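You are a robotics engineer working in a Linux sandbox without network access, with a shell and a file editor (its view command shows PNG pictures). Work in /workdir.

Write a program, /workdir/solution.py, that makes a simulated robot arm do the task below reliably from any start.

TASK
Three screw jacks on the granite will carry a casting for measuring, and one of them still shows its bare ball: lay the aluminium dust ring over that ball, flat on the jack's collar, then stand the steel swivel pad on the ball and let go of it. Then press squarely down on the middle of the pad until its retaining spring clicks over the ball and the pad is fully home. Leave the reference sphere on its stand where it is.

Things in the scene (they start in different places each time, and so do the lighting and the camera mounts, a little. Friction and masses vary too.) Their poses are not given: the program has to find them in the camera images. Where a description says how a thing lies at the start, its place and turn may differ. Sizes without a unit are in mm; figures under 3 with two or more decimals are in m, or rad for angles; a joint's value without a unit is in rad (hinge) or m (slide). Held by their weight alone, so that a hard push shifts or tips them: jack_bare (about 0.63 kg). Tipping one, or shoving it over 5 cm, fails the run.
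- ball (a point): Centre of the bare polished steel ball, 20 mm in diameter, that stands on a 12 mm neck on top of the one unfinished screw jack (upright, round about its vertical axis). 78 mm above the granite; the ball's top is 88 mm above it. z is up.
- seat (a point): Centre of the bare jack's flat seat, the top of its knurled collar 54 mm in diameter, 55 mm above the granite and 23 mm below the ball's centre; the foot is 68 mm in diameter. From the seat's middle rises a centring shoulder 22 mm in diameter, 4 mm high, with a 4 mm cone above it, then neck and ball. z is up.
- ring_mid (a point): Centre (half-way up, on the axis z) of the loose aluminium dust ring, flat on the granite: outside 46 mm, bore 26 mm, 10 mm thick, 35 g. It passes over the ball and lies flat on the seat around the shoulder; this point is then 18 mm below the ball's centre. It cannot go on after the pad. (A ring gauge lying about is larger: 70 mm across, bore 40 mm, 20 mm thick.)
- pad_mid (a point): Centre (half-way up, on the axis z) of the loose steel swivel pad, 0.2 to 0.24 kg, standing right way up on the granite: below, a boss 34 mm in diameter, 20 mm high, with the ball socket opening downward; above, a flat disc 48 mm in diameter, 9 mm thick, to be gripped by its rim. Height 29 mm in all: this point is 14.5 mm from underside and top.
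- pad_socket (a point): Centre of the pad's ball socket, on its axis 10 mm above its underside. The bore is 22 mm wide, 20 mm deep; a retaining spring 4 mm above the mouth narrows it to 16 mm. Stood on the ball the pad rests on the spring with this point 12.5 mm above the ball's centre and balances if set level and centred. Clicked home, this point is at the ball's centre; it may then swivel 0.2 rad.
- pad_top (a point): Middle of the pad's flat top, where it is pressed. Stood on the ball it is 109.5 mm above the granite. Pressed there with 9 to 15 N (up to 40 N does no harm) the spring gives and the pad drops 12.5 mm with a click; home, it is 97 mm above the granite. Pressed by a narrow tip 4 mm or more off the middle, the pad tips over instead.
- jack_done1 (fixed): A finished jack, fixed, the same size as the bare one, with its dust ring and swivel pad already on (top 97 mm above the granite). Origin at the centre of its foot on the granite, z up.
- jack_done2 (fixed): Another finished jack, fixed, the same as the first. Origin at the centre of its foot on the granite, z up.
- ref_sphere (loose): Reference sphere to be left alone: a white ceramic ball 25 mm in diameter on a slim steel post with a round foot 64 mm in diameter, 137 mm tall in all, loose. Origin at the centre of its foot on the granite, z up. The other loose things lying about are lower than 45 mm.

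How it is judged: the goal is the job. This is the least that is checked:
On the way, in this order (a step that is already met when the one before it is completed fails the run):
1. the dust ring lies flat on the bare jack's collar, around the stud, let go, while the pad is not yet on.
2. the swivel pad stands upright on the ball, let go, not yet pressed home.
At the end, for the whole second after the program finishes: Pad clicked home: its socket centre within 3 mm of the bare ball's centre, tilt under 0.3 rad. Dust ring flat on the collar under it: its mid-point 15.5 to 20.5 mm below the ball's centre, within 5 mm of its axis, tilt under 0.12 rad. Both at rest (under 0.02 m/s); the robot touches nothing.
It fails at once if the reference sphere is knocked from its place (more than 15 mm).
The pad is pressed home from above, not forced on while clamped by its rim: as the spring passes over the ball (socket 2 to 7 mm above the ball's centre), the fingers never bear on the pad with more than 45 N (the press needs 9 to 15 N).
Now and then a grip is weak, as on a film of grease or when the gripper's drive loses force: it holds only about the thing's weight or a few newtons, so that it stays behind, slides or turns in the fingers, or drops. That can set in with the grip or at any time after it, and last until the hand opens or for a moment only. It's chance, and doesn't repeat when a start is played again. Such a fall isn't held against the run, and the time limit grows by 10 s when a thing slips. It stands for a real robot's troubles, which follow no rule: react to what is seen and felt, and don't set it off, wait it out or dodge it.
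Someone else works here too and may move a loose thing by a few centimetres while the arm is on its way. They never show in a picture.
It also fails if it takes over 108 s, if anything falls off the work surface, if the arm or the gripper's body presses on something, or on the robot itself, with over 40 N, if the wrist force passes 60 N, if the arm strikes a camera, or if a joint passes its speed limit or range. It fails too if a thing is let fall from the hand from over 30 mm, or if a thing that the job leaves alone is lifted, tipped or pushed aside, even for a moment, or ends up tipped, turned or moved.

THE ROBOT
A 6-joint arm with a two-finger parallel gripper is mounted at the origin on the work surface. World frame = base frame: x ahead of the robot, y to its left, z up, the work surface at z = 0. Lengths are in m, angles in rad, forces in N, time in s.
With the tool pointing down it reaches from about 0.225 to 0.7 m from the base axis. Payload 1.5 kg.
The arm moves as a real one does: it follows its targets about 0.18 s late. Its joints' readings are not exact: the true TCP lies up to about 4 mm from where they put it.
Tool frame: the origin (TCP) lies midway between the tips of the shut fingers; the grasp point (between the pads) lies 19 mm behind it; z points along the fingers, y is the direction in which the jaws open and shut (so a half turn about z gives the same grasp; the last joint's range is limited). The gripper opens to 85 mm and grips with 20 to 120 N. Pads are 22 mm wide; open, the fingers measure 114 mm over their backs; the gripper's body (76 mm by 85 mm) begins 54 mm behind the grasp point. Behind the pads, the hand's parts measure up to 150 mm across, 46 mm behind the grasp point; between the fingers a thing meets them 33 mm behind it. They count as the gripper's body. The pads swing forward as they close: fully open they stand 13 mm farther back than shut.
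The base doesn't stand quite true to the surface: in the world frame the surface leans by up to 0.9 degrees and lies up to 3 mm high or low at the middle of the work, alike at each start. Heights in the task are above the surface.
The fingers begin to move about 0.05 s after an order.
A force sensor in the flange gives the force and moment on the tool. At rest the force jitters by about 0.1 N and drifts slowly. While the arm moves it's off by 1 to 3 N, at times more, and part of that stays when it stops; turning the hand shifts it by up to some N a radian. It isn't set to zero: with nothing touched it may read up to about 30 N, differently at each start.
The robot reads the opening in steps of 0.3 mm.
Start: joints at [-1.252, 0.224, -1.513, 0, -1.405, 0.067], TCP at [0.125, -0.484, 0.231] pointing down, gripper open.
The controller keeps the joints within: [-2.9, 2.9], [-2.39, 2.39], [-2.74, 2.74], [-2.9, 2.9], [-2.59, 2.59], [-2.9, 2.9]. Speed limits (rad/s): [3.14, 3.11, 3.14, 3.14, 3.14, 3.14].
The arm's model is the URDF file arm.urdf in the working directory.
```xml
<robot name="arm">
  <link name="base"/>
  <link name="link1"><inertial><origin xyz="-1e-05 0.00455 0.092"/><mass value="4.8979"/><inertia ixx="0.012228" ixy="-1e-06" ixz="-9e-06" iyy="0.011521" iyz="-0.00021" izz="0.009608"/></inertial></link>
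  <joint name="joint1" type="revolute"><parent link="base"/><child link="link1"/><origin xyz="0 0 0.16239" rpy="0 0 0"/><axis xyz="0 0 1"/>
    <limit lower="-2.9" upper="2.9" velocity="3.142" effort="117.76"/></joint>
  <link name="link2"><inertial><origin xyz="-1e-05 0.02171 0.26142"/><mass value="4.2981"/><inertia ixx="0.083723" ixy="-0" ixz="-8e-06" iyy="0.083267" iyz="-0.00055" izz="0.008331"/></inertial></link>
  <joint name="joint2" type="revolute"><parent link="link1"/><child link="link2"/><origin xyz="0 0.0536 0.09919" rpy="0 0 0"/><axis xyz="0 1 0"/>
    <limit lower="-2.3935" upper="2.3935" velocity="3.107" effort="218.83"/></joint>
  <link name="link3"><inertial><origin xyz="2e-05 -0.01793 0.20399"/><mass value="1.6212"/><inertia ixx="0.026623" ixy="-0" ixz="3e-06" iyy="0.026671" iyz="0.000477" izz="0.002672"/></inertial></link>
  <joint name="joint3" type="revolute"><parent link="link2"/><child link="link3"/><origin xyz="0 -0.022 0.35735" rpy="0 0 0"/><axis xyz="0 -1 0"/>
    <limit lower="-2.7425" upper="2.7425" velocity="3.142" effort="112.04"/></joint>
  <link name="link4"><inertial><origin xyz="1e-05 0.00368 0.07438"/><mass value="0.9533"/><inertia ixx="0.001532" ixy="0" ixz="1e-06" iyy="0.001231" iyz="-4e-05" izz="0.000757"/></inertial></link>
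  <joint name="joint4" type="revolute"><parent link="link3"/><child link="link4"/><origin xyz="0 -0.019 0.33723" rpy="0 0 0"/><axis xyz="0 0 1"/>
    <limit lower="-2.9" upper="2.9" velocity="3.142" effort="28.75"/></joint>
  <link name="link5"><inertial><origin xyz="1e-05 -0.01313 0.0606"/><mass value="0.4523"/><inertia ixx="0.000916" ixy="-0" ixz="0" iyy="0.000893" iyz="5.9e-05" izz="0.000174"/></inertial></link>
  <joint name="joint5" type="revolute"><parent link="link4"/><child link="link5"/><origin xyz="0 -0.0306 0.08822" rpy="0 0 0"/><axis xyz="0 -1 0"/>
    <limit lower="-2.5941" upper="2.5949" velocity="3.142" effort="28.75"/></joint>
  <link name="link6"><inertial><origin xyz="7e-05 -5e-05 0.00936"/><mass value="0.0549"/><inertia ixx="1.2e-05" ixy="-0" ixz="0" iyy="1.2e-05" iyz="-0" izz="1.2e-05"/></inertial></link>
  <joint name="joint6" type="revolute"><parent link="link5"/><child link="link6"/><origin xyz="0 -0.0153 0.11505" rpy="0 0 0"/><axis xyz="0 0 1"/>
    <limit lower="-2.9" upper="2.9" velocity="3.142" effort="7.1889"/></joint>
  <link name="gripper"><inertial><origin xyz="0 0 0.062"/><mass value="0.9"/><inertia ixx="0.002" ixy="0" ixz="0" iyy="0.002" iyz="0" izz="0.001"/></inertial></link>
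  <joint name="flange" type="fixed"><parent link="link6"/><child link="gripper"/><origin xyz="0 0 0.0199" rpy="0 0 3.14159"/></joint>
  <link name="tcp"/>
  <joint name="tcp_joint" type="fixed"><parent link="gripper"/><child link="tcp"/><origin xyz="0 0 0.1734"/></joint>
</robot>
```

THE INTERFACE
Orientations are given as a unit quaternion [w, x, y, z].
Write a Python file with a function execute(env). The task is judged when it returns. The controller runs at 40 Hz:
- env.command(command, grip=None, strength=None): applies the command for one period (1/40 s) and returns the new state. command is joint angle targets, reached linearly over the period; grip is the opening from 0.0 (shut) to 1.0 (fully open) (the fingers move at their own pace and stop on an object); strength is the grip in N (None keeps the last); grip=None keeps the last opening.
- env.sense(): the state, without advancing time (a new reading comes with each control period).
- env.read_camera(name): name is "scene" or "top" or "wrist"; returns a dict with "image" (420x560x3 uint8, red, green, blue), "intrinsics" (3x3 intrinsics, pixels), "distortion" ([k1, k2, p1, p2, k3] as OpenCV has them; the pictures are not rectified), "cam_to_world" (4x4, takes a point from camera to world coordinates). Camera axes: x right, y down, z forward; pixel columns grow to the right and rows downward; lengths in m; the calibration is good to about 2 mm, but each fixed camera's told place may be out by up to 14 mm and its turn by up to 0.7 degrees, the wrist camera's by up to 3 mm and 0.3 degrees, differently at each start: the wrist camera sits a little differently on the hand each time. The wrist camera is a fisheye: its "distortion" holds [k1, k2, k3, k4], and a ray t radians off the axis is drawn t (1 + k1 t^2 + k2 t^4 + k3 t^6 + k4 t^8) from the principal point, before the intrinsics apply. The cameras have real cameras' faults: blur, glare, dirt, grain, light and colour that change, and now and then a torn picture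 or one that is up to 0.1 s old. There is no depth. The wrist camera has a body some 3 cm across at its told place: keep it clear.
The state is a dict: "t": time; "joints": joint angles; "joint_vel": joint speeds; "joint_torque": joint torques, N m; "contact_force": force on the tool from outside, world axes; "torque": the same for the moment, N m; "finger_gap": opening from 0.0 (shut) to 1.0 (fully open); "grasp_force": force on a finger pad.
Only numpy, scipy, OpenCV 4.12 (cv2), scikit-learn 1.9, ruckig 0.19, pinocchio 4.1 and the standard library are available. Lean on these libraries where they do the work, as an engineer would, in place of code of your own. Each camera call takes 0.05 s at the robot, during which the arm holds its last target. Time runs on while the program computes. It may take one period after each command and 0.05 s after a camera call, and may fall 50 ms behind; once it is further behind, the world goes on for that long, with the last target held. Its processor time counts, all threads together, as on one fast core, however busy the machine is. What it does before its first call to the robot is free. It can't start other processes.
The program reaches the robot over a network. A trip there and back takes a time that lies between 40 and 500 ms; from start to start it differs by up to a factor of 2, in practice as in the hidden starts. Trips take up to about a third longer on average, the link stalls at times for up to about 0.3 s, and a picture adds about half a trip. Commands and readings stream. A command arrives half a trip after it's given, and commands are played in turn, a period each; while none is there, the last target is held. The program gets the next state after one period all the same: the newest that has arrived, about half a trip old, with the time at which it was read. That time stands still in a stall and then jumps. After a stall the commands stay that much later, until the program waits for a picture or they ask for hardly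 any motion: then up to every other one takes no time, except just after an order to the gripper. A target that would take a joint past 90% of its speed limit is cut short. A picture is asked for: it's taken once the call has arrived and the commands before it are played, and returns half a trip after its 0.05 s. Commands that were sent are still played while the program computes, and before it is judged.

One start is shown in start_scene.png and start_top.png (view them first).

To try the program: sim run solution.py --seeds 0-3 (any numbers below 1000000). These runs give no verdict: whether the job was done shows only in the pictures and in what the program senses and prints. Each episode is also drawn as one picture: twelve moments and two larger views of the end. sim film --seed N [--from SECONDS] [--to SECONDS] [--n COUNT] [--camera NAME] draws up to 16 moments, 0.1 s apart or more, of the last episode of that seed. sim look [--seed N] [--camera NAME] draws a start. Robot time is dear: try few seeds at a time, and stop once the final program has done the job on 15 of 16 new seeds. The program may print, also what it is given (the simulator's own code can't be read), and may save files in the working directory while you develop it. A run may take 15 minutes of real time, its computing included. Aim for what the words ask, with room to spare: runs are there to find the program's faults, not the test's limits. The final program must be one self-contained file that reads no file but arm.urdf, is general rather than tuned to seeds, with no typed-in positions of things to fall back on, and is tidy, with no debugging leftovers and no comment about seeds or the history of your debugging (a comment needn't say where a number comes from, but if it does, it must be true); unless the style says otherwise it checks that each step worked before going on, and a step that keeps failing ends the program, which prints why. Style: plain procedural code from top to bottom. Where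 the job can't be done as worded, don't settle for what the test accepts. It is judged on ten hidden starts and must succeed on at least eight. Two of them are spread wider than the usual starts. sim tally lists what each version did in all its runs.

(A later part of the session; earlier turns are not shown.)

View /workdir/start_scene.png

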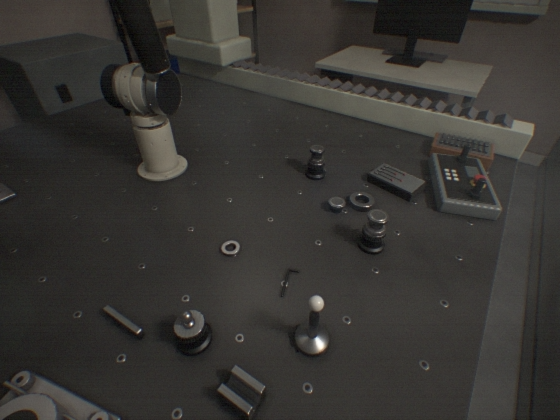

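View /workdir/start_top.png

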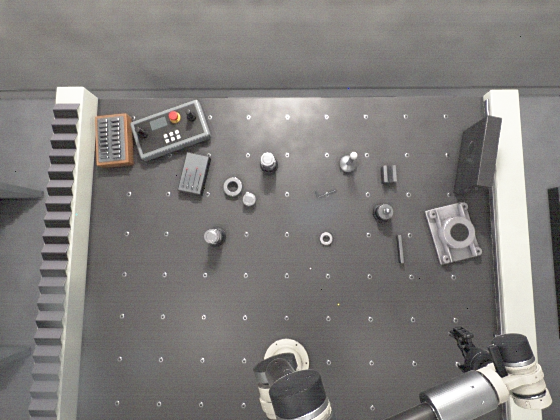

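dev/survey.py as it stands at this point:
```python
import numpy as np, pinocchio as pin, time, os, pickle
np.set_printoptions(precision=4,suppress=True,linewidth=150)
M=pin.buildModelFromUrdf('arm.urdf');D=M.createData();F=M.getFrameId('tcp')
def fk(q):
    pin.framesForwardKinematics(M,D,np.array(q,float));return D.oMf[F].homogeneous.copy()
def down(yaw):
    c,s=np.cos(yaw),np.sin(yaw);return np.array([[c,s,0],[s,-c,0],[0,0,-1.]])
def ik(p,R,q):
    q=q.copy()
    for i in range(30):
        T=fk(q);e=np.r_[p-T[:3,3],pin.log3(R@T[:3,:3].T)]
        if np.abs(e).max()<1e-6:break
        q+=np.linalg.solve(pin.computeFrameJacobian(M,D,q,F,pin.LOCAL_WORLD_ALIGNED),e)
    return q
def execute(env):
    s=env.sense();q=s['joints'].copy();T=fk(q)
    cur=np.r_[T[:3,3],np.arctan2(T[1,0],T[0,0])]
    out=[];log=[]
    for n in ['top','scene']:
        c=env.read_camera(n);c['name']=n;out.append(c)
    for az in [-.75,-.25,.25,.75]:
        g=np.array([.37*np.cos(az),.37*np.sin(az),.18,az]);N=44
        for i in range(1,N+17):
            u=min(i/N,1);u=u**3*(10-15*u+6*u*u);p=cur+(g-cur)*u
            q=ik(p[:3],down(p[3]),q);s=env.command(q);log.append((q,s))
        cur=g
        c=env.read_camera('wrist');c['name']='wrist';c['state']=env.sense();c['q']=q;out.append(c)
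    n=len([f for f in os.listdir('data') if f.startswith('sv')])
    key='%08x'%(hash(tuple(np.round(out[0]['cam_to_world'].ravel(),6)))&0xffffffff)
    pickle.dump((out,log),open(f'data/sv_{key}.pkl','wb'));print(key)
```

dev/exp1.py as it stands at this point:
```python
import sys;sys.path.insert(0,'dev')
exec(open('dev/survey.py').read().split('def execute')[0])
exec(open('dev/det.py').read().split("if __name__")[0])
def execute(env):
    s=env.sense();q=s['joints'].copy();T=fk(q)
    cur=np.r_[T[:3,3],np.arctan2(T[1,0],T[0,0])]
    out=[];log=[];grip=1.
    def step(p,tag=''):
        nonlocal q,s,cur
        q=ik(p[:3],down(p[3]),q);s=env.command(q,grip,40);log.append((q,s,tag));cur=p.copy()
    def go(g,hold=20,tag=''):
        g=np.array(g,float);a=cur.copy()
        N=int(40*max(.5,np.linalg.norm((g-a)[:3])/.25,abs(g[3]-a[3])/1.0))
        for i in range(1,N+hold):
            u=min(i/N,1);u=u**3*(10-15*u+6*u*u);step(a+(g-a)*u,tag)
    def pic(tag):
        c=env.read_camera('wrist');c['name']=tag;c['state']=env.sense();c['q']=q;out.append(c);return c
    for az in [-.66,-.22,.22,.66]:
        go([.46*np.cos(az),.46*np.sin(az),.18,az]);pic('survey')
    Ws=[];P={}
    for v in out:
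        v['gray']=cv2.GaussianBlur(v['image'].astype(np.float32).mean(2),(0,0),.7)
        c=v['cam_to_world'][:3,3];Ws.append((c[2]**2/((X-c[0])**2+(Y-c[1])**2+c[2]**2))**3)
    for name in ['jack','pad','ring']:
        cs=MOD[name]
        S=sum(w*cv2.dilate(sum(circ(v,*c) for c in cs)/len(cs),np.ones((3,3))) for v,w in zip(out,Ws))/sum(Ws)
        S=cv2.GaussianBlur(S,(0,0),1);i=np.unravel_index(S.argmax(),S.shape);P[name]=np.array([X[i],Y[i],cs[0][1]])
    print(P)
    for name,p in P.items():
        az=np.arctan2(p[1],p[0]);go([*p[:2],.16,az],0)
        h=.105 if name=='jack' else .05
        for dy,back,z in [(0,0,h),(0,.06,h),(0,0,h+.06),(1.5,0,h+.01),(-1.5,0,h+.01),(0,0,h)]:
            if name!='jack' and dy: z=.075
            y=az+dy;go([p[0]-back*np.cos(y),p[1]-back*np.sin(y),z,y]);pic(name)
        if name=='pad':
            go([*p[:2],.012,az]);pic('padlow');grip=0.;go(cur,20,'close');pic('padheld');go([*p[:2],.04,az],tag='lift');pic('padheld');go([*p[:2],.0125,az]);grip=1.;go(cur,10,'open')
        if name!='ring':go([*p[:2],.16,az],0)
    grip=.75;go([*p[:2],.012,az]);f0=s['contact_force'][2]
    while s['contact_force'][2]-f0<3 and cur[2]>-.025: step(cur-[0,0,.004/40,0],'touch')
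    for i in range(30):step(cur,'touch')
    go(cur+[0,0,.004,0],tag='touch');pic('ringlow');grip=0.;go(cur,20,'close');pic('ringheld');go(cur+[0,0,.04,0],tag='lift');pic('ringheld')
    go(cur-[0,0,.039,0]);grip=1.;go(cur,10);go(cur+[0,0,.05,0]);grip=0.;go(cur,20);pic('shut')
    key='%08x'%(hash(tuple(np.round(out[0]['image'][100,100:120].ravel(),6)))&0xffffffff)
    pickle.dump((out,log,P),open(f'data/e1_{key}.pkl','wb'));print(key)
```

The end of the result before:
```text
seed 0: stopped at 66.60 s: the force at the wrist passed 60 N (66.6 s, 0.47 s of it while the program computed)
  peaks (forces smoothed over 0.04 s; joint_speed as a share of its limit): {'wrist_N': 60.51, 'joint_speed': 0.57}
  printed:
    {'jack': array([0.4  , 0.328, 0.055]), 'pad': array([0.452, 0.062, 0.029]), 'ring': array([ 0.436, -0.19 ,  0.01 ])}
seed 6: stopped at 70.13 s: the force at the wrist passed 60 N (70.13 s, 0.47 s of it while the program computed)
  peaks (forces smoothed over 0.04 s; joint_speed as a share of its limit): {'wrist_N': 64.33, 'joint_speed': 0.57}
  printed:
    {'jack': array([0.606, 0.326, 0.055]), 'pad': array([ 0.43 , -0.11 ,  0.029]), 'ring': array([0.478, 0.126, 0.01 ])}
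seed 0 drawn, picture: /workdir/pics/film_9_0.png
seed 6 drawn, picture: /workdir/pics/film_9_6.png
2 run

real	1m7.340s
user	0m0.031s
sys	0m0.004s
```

```bash
cd /workdir; python - <<'E'
s=open('dev/exp1.py').read()
s=s.replace("out.append(c);return c","out.append(c);return c\n    def save(): pickle.dump(([{k:v for k,v in o.items() if k!='gray'} for o in out],log,P),open(f'data/e1_{P[\"ring\"][0]*1000:.0f}.pkl','wb'))")
s=s.replace("grip=.75;go([*p[:2],.012,az]);","save();grip=.75;go([*p[:2],.005,az]);").replace(".004/40",".001/40").replace("-f0<3","-f0<2")
s=s.replace("for i in range(30):step(cur,'touch')","print(cur)\n    for i in range(30):step(cur,'touch')\n    save()")
s=s[:s.index("    key='%08x'")]+"    save()\n"
open('dev/exp1.py','w').write(s)
E
time sim run dev/exp1.py --seeds 0,6; ls data
```

```text
seed 0: ran (80.18 s, 0.66 s of it while the program computed)
  peaks (forces smoothed over 0.04 s; joint_speed as a share of its limit): {'wrist_N': 58.69, 'joint_speed': 0.57}
  printed:
    {'jack': array([0.4  , 0.328, 0.055]), 'pad': array([0.452, 0.062, 0.029]), 'ring': array([ 0.436, -0.19 ,  0.01 ])}
    [ 0.436 -0.19  -0.005 -0.411]
seed 6: stopped at 74.08 s: the force at the wrist passed 60 N (74.08 s, 0.56 s of it while the program computed)
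  peaks (forces smoothed over 0.04 s; joint_speed as a share of its limit): {'wrist_N': 61.23, 'joint_speed': 0.57}
  printed:
    {'jack': array([0.606, 0.326, 0.055]), 'pad': array([ 0.43 , -0.11 ,  0.029]), 'ring': array([0.478, 0.126, 0.01 ])}
    [ 0.478   0.126  -0.0028  0.2577]
seed 0 drawn, picture: /workdir/pics/film_11_0.png
seed 6 drawn, picture: /workdir/pics/film_11_6.png
2 run
e1_436.pkl
e1_478.pkl
sv_28d86697.pkl
sv_6af6aa6c.pkl
sv_a158629e.pkl
sv_b9eb8fa5.pkl
sv_e5240d10.pkl
sv_f4ee684b.pkl

real	1m13.782s
user	0m0.025s
sys	0m0.005s
```

```bash
cd /workdir; cat > dev/v2.py <<'E'
import pickle,cv2,numpy as np,sys
sys.path.insert(0,'dev')
from survey import *
for k in ['436','478']:
    out,log,P=pickle.load(open(f'data/e1_{k}.pkl','rb'))
    L=[l for l in log if l[2]=='touch']
    i0=next(i for i,l in enumerate(L) if l[1]['contact_force'][2]-L[0][1]['contact_force'][2]>2) if any(l[1]['contact_force'][2]-L[0][1]['contact_force'][2]>2 for l in L) else 0
    if k=='436':
      for q,s,t in L[i0-6::2][:40]: print(round(s['t'],3),fk(q)[2,3].round(5)*1000,fk(s['joints'])[2,3].round(5)*1000,s['contact_force'],round(s['finger_gap'],3))
      for q,s,t in [l for l in log if l[2] in('close','lift')][::3]: print(t,round(s['t'],3),fk(s['joints'])[2,3].round(5)*1000,s['contact_force'],round(s['finger_gap'],3),round(s['grasp_force'],1))
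    ims=[cv2.resize(c['image'][90:310,170:390,::-1],None,fx=1.6,fy=1.6,interpolation=cv2.INTER_CUBIC) for c in out[4:]]
    while len(ims)%5:ims.append(ims[0]*0)
    cv2.imwrite(f'm{k}.png',np.vstack([np.hstack(ims[i:i+5]) for i in range(0,len(ims),5)]))
E
python dev/v2.py
```

View /workdir/m436.png

View /workdir/m478.png

```text
69.0 -4.8500000000000005 -4.36 [ -3.6093   6.9207 -14.1521] 0.751
69.067 -4.8999999999999995 -4.4 [ -3.439    6.6999 -13.6039] 0.751
69.125 -4.95 -4.41 [ -3.7806   6.7736 -13.115 ] 0.751
69.167 -5.0 -4.41 [ -3.9224   6.7743 -12.5693] 0.751
69.217 -5.0200000000000005 -4.42 [ -3.8158   6.7329 -11.7535] 0.751
69.258 -5.0200000000000005 -4.43 [ -4.0915   7.0646 -11.1367] 0.751
69.308 -5.0200000000000005 -4.44 [-4.5282  7.4685 -9.8548] 0.751
69.367 -5.0200000000000005 -4.45 [-4.7078  7.5036 -8.7609] 0.751
69.425 -5.0200000000000005 -4.460000000000001 [-4.7881  7.2795 -7.9089] 0.751
69.475 -5.0200000000000005 -4.460000000000001 [-4.7876  7.3741 -7.518 ] 0.751
69.533 -5.0200000000000005 -4.47 [-4.8711  7.5159 -7.0744] 0.751
69.575 -5.0200000000000005 -4.47 [-4.7125  7.6955 -6.7877] 0.751
69.625 -5.0200000000000005 -4.47 [-4.8144  7.5492 -6.4602] 0.751
69.683 -5.0200000000000005 -4.4799999999999995 [-4.7964  7.7148 -5.9469] 0.751
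69.725 -5.0200000000000005 -4.47 [-4.8766  7.823  -6.0197] 0.751
69.775 -5.0200000000000005 -4.47 [-4.9435  7.9226 -5.6522] 0.751
69.8 -5.0200000000000005 -4.47 [-4.8005  7.3424 -5.9872] 0.751
69.85 -5.0200000000000005 -4.4799999999999995 [-5.0771  7.6545 -5.9377] 0.751
69.917 -5.0200000000000005 -4.4799999999999995 [-4.6026  7.4863 -5.6343] 0.751
69.975 -5.0200000000000005 -4.4799999999999995 [-4.9441  7.9375 -5.5516] 0.751
70.025 -4.92 -4.4799999999999995 [-4.8394  7.7153 -5.7188] 0.751
70.067 -4.61 -4.4799999999999995 [-4.9915  7.828  -5.8693] 0.751
70.117 -4.08 -4.4799999999999995 [-4.9377  7.5811 -5.757 ] 0.751
70.167 -3.4 -4.4799999999999995 [-4.7104  7.8443 -5.5702] 0.751
70.192 -2.65 -4.4799999999999995 [-4.5647  7.6567 -5.47  ] 0.751
70.242 -1.97 -4.4799999999999995 [-4.7999  7.5578 -5.6698] 0.751
70.333 -1.4400000000000002 -4.47 [-5.0086  7.6133 -5.8132] 0.751
70.358 -1.13 -4.4799999999999995 [-4.8785  7.6815 -5.6695] 0.751
70.408 -1.03 -4.4799999999999995 [-5.0888  7.7095 -5.9173] 0.751
70.483 -1.02 -4.4799999999999995 [-4.811   8.1259 -5.7063] 0.751
70.5 -1.02 -4.47 [-5.1412  7.6953 -5.5543] 0.751
70.525 -1.02 -4.4799999999999995 [-4.8137  7.8352 -5.8321] 0.751
70.575 -1.02 -4.4799999999999995 [-4.6519  7.6601 -5.6351] 0.751
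70.675 -1.02 -4.47 [-4.5254  7.8885 -5.7356] 0.751
70.725 -1.02 -4.4799999999999995 [-5.0468  7.5925 -5.7738] 0.751
70.783 -1.02 -4.4799999999999995 [-4.9127  7.7144 -5.6374] 0.751
70.833 -1.02 -4.4799999999999995 [-4.9533  7.8865 -5.8402] 0.751
70.883 -1.02 -4.4799999999999995 [-4.6855  7.748  -5.7589] 0.751
70.908 -1.02 -4.4799999999999995 [-4.9041  7.6535 -5.8079] 0.751
close 38.492 12.21 [ -6.0096   2.3353 -14.5602] 1.002 0.0
close 38.558 12.21 [ -5.8688   2.0047 -14.7105] 1.002 0.0
close 38.65 12.21 [ -5.9064   2.3404 -14.8192] 1.002 0.0
close 38.717 12.21 [ -6.1026   2.5317 -14.2848] 1.002 0.0
close 38.808 12.21 [ -6.1618   2.3329 -14.647 ] 1.002 0.0
close 38.85 12.21 [ -5.9069   2.1748 -14.9161] 1.002 0.0
close 38.942 12.21 [ -5.6634   2.5371 -15.0126] 0.883 0.0
close 39.033 12.1 [ -5.9171   2.1208 -14.9708] 0.734 0.0
close 39.108 11.91 [ -6.2968   3.029  -14.8433] 0.606 0.0
close 39.167 12.08 [-11.3845   2.437    7.5368] 0.541 39.4
close 39.242 12.09 [-10.8585   1.6061   6.5094] 0.541 39.2
close 39.325 12.09 [-11.0099   1.7441   6.1081] 0.541 39.2
close 39.408 12.09 [-10.8755   1.6507   6.1304] 0.541 39.2
lift 39.975 12.09 [-10.9662   1.6073   6.2681] 0.541 39.2
lift 40.05 12.09 [-11.2566   1.8149   6.3083] 0.541 39.2
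lift 40.117 12.09 [-11.0402   1.5921   6.3199] 0.541 39.2
lift 40.208 12.09 [-10.9894   1.6677   6.178 ] 0.541 39.2
lift 40.283 12.09 [-11.0313   1.9312   6.3934] 0.541 39.2
lift 40.325 12.09 [-10.9621   1.3982   6.3098] 0.541 39.2
lift 40.392 12.09 [-11.0172   1.7416   6.2437] 0.541 39.2
lift 40.483 12.09 [-11.1383   1.4649   6.5389] 0.541 39.2
lift 40.558 12.149999999999999 [-6.9491  1.9731 -1.7406] 0.541 38.8
lift 40.65 14.33 [ -6.22     2.0238 -17.4142] 0.541 41.3
lift 40.733 20.6 [ -6.9974   1.8437 -17.2347] 0.541 41.3
lift 40.8 27.439999999999998 [ -6.7777   2.1866 -16.6922] 0.541 41.3
lift 40.875 34.160000000000004 [ -6.4784   2.2533 -15.502 ] 0.541 41.3
close 71.483 -4.4799999999999995 [-4.7704  7.8925 -5.8912] 0.751 4.4
close 71.558 -4.4799999999999995 [-4.9888  8.028  -5.6637] 0.751 4.4
close 71.608 -4.4799999999999995 [-4.8028  7.6017 -5.998 ] 0.751 4.4
close 71.708 -4.4799999999999995 [-4.5351  7.5894 -5.9759] 0.751 4.4
close 71.767 -4.47 [-4.879   7.7781 -5.6476] 0.751 4.4
close 71.867 -3.57 [-1.0564 34.7837 47.5913] 0.687 31.6
close 71.908 -2.27 [-4.7164 21.6893 31.1098] 0.616 22.7
close 71.958 -1.0399999999999998 [-6.1699 21.0431 45.8267] 0.528 30.4
close 72.067 -0.71 [-4.2865 20.7739 24.7587] 0.514 41.8
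close 72.142 -0.7200000000000001 [-3.9808 21.0397 24.6183] 0.514 41.6
close 72.225 -0.7200000000000001 [-4.2126 20.6502 24.8723] 0.514 41.6
close 72.317 -0.7200000000000001 [-4.1464 20.9988 24.6491] 0.514 41.6
close 72.375 -0.7200000000000001 [-3.91   20.6866 24.6704] 0.514 41.6
lift 72.925 -0.7200000000000001 [-4.1722 21.2703 24.4608] 0.514 41.6
lift 72.983 -0.7200000000000001 [-3.8879 21.054  24.5679] 0.514 41.6
lift 73.083 -0.7200000000000001 [-3.9968 20.8666 24.5319] 0.514 41.6
lift 73.133 -0.7200000000000001 [-4.2566 20.9375 24.5148] 0.514 41.6
lift 73.267 -0.7200000000000001 [-4.0807 20.8973 24.461 ] 0.514 41.6
lift 73.325 -0.7200000000000001 [-4.1482 20.8646 24.5727] 0.514 41.6
lift 73.408 -0.7200000000000001 [-3.907  20.8165 24.457 ] 0.514 41.6
lift 73.492 -0.32 [ -3.8677   5.8087 -16.627 ] 0.511 40.7
lift 73.55 1.42 [ -3.3012   6.2464 -16.7214] 0.511 40.7
lift 73.6 4.8500000000000005 [ -3.0618   6.2156 -15.5066] 0.511 40.7
lift 73.708 18.13 [ -3.874    6.1558 -13.4937] 0.511 40.7
lift 73.775 27.43 [ -2.7682   7.3681 -13.9253] 0.511 40.7
lift 73.858 35.07 [ -2.8299   6.8413 -15.0683] 0.511 40.7
```

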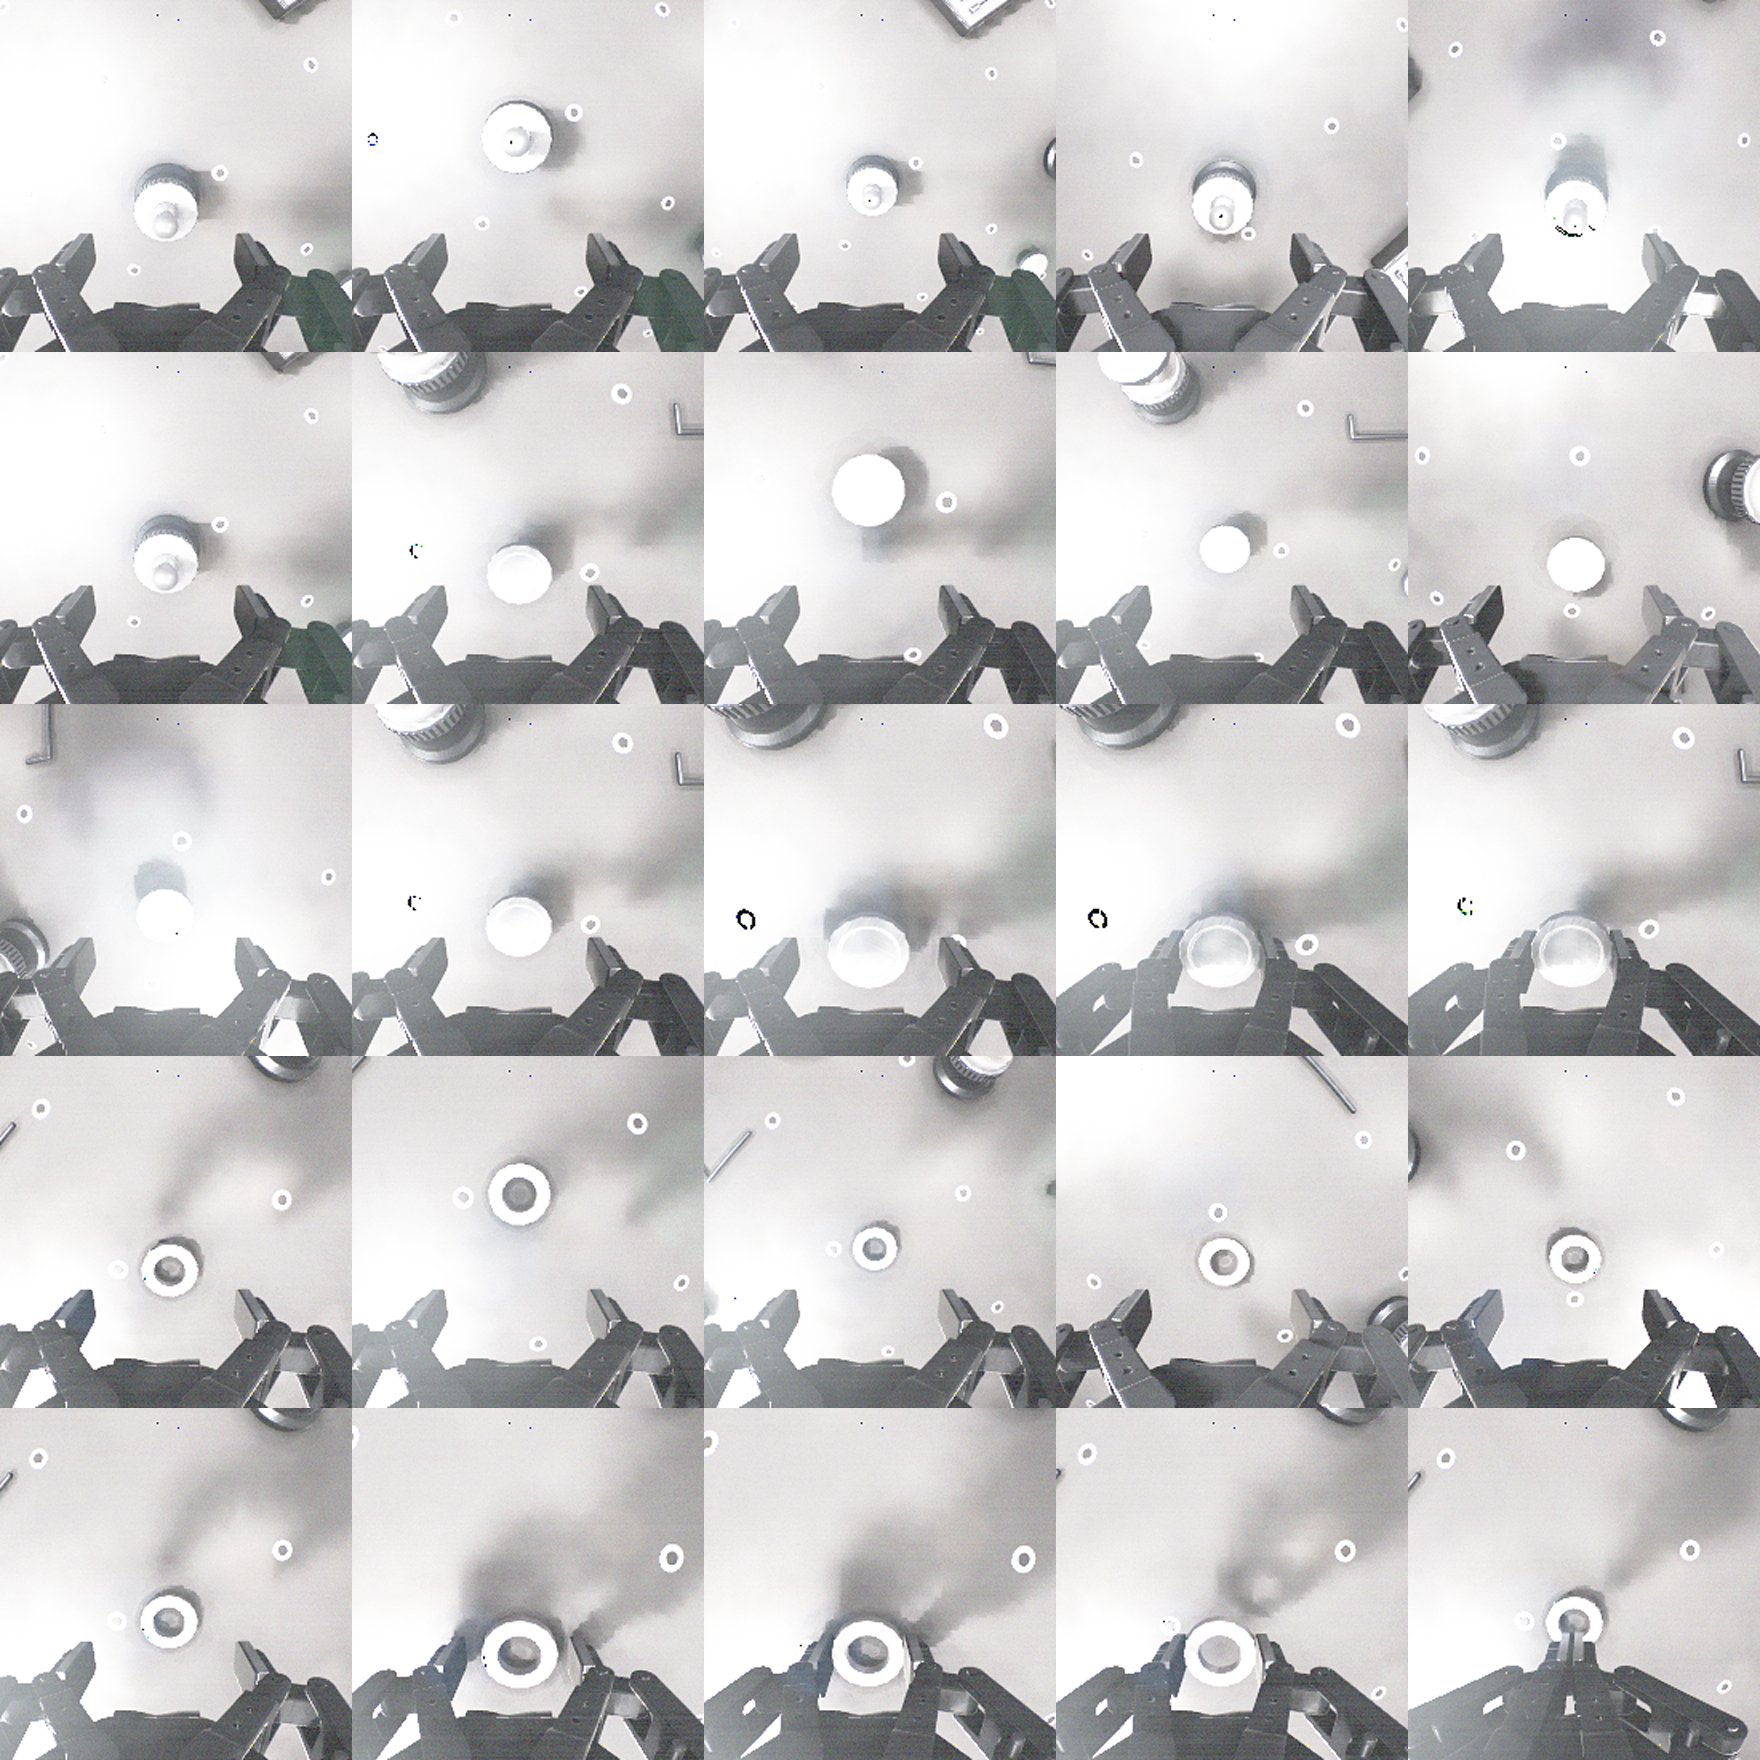

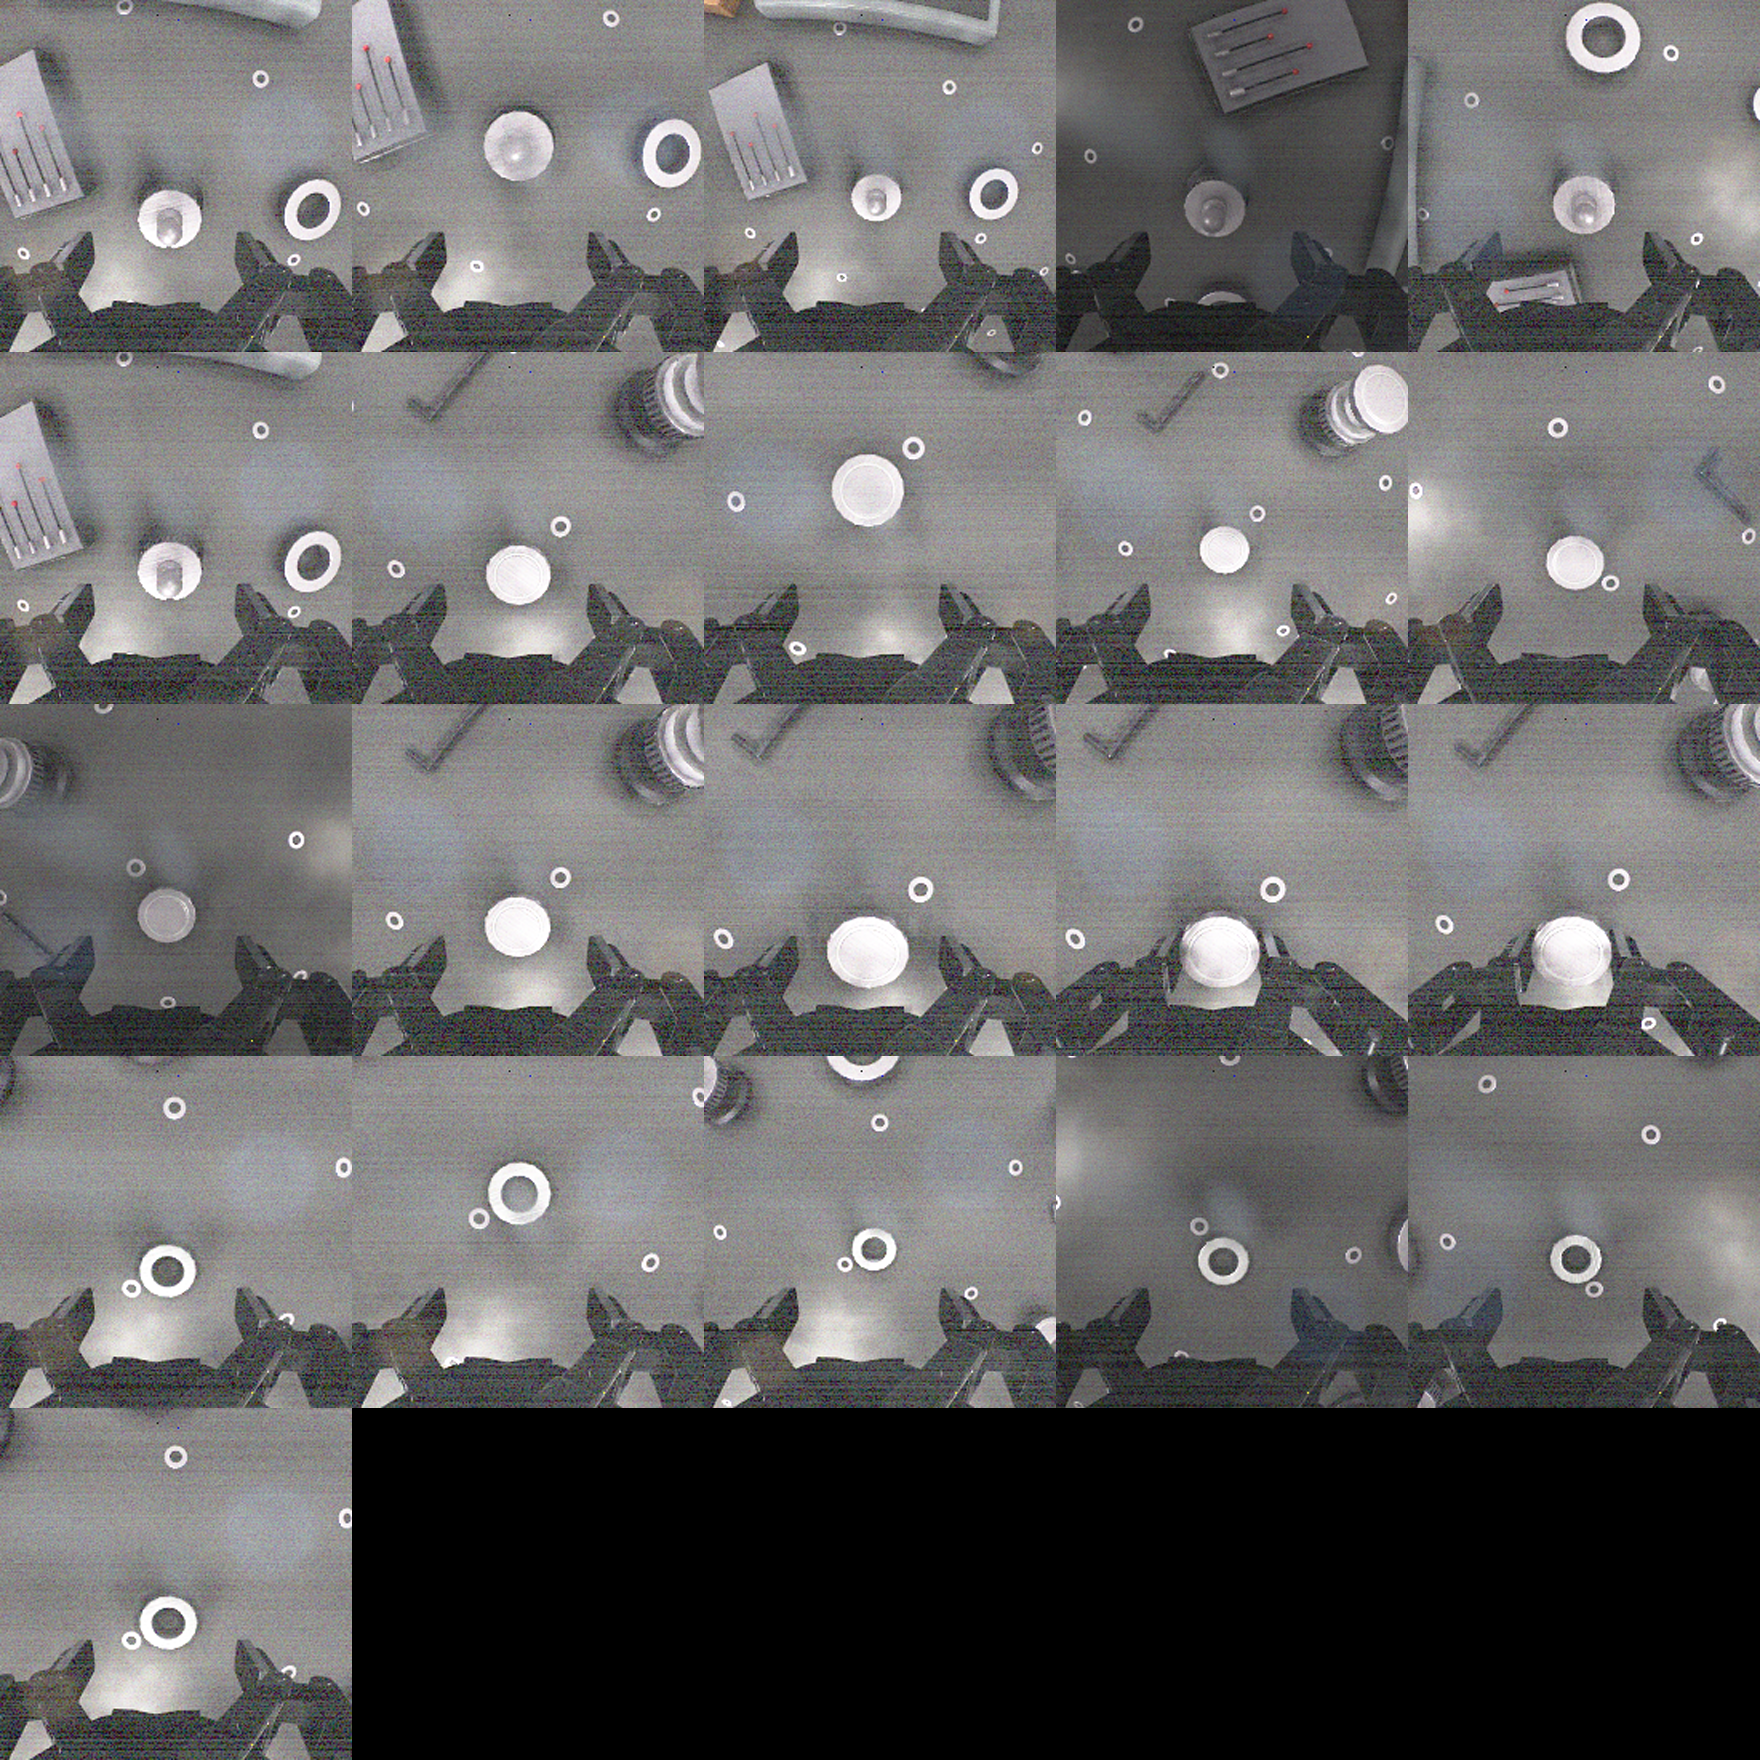

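```bash
cd /workdir; cat > dev/v3.py <<'E'
import pickle,cv2,numpy as np,sys
sys.path.insert(0,'dev')
from survey import *
out,log,P=pickle.load(open(f'data/e1_436.pkl','rb'))
for q,s,t in [l for l in log if 68.3<l[1]['t']<72.3][::4]: print(round(s['t'],2),(fk(q)[2,3]*1000).round(2),(s['joints']-q)*1000,s['joint_torque'].round(1),s['contact_force'].round(1),s['torque'].round(2))
for c in out[-5:]: print(c['name'],c['cam_to_world'][:3,3],c['state']['t'])
out,log,P=pickle.load(open(f'data/e1_478.pkl','rb'))
for q,s,t in log[-70::3]: print(round(s['t'],2),(fk(q)[2,3]*1000).round(2),(fk(s['joints'])[2,3]*1000).round(2),s['contact_force'].round(1),s['torque'].round(2))
E
python dev/v3.py; sim film --seed 0 --from 68.5 --to 73 --n 8
```

```text
68.32 -4.15 [-0.0158 -0.9202 -0.0287  0.3684 -1.0584  0.0314] [-4.7 -7.9  5.3  0.5  1.7  0.4] [ -3.4   6.4 -14.2] [0.12 0.2  0.05]
68.42 -4.25 [-0.0081 -0.9411 -0.0058  0.3674 -1.0909  0.0298] [-4.7 -7.8  5.4  0.5  1.7  0.4] [ -3.3   6.9 -14.5] [0.13 0.19 0.06]
68.53 -4.35 [-0.0115 -0.944   0.0303  0.3708 -1.0749  0.0281] [-4.7 -7.8  5.4  0.4  1.7  0.4] [ -3.    6.4 -14.3] [0.12 0.19 0.07]
68.62 -4.45 [-0.0138 -0.9345  0.0501  0.3709 -1.0744  0.0289] [-4.7 -7.9  5.5  0.3  1.7  0.4] [ -3.3   6.4 -14.4] [0.11 0.2  0.07]
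68.73 -4.55 [-0.0124 -0.9163  0.0829  0.3709 -1.0585  0.0295] [-4.7 -7.9  5.5  0.3  1.7  0.4] [ -3.4   6.5 -14.3] [0.13 0.2  0.07]
68.83 -4.65 [-0.0141 -0.9258  0.1104  0.3715 -1.0605  0.028 ] [-4.7 -7.8  5.4  0.2  1.7  0.4] [ -3.5   6.6 -14.6] [0.13 0.2  0.06]
68.92 -4.75 [-0.0157 -0.9154  0.1384  0.366  -1.0561  0.0295] [-4.7 -7.9  5.4  0.2  1.7  0.4] [ -3.4   6.6 -14.1] [0.13 0.2  0.07]
69.0 -4.85 [-0.0135 -0.9519  0.1703  0.3745 -1.0999  0.0315] [-4.7 -7.9  5.4  0.1  1.7  0.4] [ -3.6   6.9 -14.2] [0.12 0.2  0.06]
69.12 -4.95 [-0.0141 -1.0264  0.2118  0.3679 -1.2249  0.0193] [-4.7 -7.3  5.3  0.   1.7  0.4] [ -3.8   6.8 -13.1] [0.2  0.23 0.08]
69.22 -5.02 [-0.0143 -1.1279  0.2457  0.3745 -1.3676  0.0105] [-4.7 -6.8  5.2 -0.   1.8  0.4] [ -3.8   6.7 -11.8] [0.28 0.26 0.09]
69.31 -5.02 [-0.0091 -1.0767  0.2672  0.3741 -1.3481 -0.0014] [-4.6 -6.1  5.  -0.1  2.   0.4] [-4.5  7.5 -9.9] [0.39 0.3  0.1 ]
69.42 -5.02 [ 0.0006 -1.024   0.2888  0.3781 -1.3349 -0.0137] [-4.6 -5.3  4.9 -0.1  2.1  0.4] [-4.8  7.3 -7.9] [0.5  0.35 0.12]
69.53 -5.02 [ 0.0022 -1.0003  0.3049  0.38   -1.3359 -0.0116] [-4.6 -4.9  4.9 -0.1  2.2  0.4] [-4.9  7.5 -7.1] [0.54 0.35 0.12]
69.62 -5.02 [ 0.0005 -0.9806  0.3166  0.38   -1.3462 -0.0158] [-4.6 -4.6  4.9 -0.1  2.3  0.4] [-4.8  7.5 -6.5] [0.58 0.34 0.13]
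69.72 -5.02 [-0.0012 -0.9717  0.3231  0.3859 -1.3487 -0.0202] [-4.6 -4.4  4.8 -0.1  2.3  0.3] [-4.9  7.8 -6. ] [0.6  0.34 0.13]
69.8 -5.02 [-0.0024 -0.9688  0.3256  0.3794 -1.3434 -0.0164] [-4.6 -4.4  4.8 -0.1  2.3  0.4] [-4.8  7.3 -6. ] [0.6  0.34 0.12]
69.92 -5.02 [-0.0045 -0.9657  0.3246  0.3833 -1.3416 -0.0173] [-4.6 -4.4  4.8 -0.1  2.3  0.4] [-4.6  7.5 -5.6] [0.61 0.34 0.12]
70.03 -4.92 [ 0.0003 -0.7648  0.2924  0.3834 -1.1089 -0.0144] [-4.6 -4.4  4.8 -0.1  2.3  0.4] [-4.8  7.7 -5.7] [0.6  0.34 0.12]
70.12 -4.08 [ 0.0009  0.8349  0.0563  0.3823  0.7221 -0.0173] [-4.6 -4.4  4.8 -0.1  2.3  0.4] [-4.9  7.6 -5.8] [0.61 0.36 0.12]
70.19 -2.65 [ 0.0034  3.5687 -0.3675  0.3808  3.8756 -0.0157] [-4.6 -4.4  4.8 -0.1  2.3  0.3] [-4.6  7.7 -5.5] [0.61 0.34 0.12]
70.33 -1.44 [-0.0026  5.8695 -0.7384  0.3802  6.5561 -0.019 ] [-4.6 -4.4  4.8 -0.1  2.3  0.3] [-5.   7.6 -5.8] [0.62 0.34 0.12]
70.41 -1.03 [-0.0013  6.6474 -0.8668  0.3796  7.4611 -0.0143] [-4.6 -5.   4.9 -0.1  2.3  0.4] [-5.1  7.7 -5.9] [0.61 0.34 0.13]
70.5 -1.02 [ 0.0012  6.6545 -0.8691  0.378   7.4718 -0.0176] [-4.6 -8.3  5.1 -0.1  2.   0.4] [-5.1  7.7 -5.6] [0.61 0.34 0.12]
70.58 -1.02 [-0.0036  6.6544 -0.8701  0.3845  7.4731 -0.0176] [ -4.6 -13.    5.4  -0.1   1.4   0.4] [-4.7  7.7 -5.6] [0.61 0.34 0.12]
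70.72 -1.02 [ 0.0009  6.6532 -0.8723  0.378   7.4705 -0.0163] [ -4.6 -22.9   6.2  -0.1  -0.1   0.4] [-5.   7.6 -5.8] [0.6  0.33 0.14]
70.83 -1.02 [ 0.0004  6.6565 -0.8714  0.3861  7.4737 -0.0179] [ -4.6 -26.9   6.6  -0.1  -0.8   0.4] [-5.   7.9 -5.8] [0.61 0.34 0.12]
70.91 -1.02 [ 0.0006  6.6588 -0.8706  0.3814  7.4721 -0.0109] [ -4.6 -27.7   6.7  -0.1  -1.1   0.3] [-4.9  7.7 -5.8] [0.61 0.34 0.12]
71.56 -1.02 [ 0.0004  6.6594 -0.8667  0.3825  7.4718 -0.0119] [ -4.6 -28.2   6.7  -0.1  -1.3   0.4] [-5.   8.  -5.7] [0.6  0.34 0.13]
71.63 -1.02 [ 0.0016  6.6585 -0.872   0.3821  7.4718 -0.0151] [ -4.6 -28.2   6.7  -0.1  -1.3   0.4] [-4.9  7.9 -5.6] [0.61 0.34 0.12]
71.75 -1.02 [ 0.0025  6.6553 -0.8714  0.3837  7.4688 -0.0148] [ -4.6 -28.2   6.7  -0.1  -1.3   0.4] [-4.8  7.8 -5.9] [0.61 0.34 0.12]
71.87 -1.02 [ 0.9212  4.9393  0.1803  7.54    4.9718 -0.2139] [ -6.7 -14.8   4.3  -4.9   0.2   0.4] [-1.1 34.8 47.6] [ 6.99 -0.91  0.36]
71.91 -1.02 [ 0.723   2.7613  1.1793  9.3238  3.5248 -0.0568] [-5.3 -8.1  3.1 -3.6  0.3  0.4] [-4.7 21.7 31.1] [3.7  0.22 0.18]
72.06 -1.02 [ 0.7355  0.1244  2.1108  9.2946  2.7248 -0.0648] [-5.3 -9.1  2.8 -3.6  0.6  0.4] [-4.1 20.7 24.4] [3.32 0.19 0.2 ]
72.14 -1.02 [ 0.7379  0.1263  2.1123  9.2997  2.7296 -0.0655] [-5.3 -9.1  2.8 -3.6  0.6  0.4] [-4.  21.  24.6] [3.31 0.17 0.2 ]
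72.25 -1.02 [ 0.7328  0.12    2.1053  9.2943  2.7295 -0.0684] [-5.3 -9.1  2.8 -3.6  0.6  0.4] [-4.1 20.8 24.8] [3.31 0.16 0.2 ]
ring [ 0.4977 -0.2264  0.1931] 58.1167
ringlow [ 0.4977 -0.2263  0.1386] 71.4583
ringheld [ 0.4991 -0.2256  0.1426] 72.925
ringheld [ 0.4975 -0.226   0.1813] 74.3833
shut [ 0.4976 -0.2266  0.1931] 78.6667
70.17 -1.87 -1.24 [-11.5   8.7   1.4] [ 0.22  0.37 -0.52]
70.26 -1.95 -1.31 [-11.3   8.8   1.6] [ 0.2   0.36 -0.51]
70.35 -2.02 -1.4 [-11.5   8.7   1.6] [ 0.22  0.37 -0.52]
70.42 -2.1 -1.48 [-11.6   8.6   1.8] [ 0.21  0.37 -0.51]
70.48 -2.17 -1.55 [-12.    8.9   1.7] [ 0.21  0.37 -0.5 ]
70.58 -2.25 -1.63 [-12.    8.8   1.2] [ 0.2   0.37 -0.51]
70.63 -2.32 -1.68 [-11.9   9.    1.6] [ 0.21  0.38 -0.51]
70.71 -2.4 -1.75 [-11.9   8.7   1.5] [ 0.2   0.38 -0.51]
70.78 -2.47 -1.81 [-12.1   8.4   1.3] [ 0.2   0.37 -0.52]
70.85 -2.55 -1.88 [-11.8   8.9   2. ] [ 0.21  0.37 -0.51]
70.94 -2.62 -1.96 [-12.2   8.7   1.6] [ 0.22  0.38 -0.52]
71.0 -2.7 -2.02 [-11.8   8.7   1.5] [ 0.21  0.38 -0.52]
71.03 -2.77 -2.04 [-12.1   8.8   1.3] [ 0.23  0.36 -0.52]
71.17 -2.85 -2.08 [-11.5   9.1   3.2] [ 0.31  0.32 -0.53]
71.22 -2.85 -2.09 [-11.8   8.8   3.4] [ 0.32  0.33 -0.53]
71.29 -2.85 -2.1 [-11.8   8.9   4.4] [ 0.37  0.34 -0.53]
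71.4 -2.85 -2.13 [-13.2   8.8   6.7] [ 0.37  0.63 -0.48]
71.47 -2.85 -2.14 [-13.4   8.4   8.3] [ 0.43  0.67 -0.47]
71.53 -2.85 -2.14 [-13.3   8.7   8.5] [ 0.44  0.68 -0.48]
71.62 -2.85 -2.15 [-13.2   8.6   9.5] [ 0.48  0.71 -0.48]
71.69 -2.85 -2.16 [-13.5   8.8  10.4] [ 0.5   0.72 -0.47]
71.76 -2.85 -2.16 [-13.6   8.7  10.3] [ 0.5   0.72 -0.47]
71.85 -2.85 -2.16 [-13.3   8.7  10. ] [ 0.51  0.72 -0.46]
71.92 -2.85 -2.16 [-13.5   8.8  10.3] [ 0.51  0.72 -0.47]
picture: /workdir/pics/part_0_0.png
```

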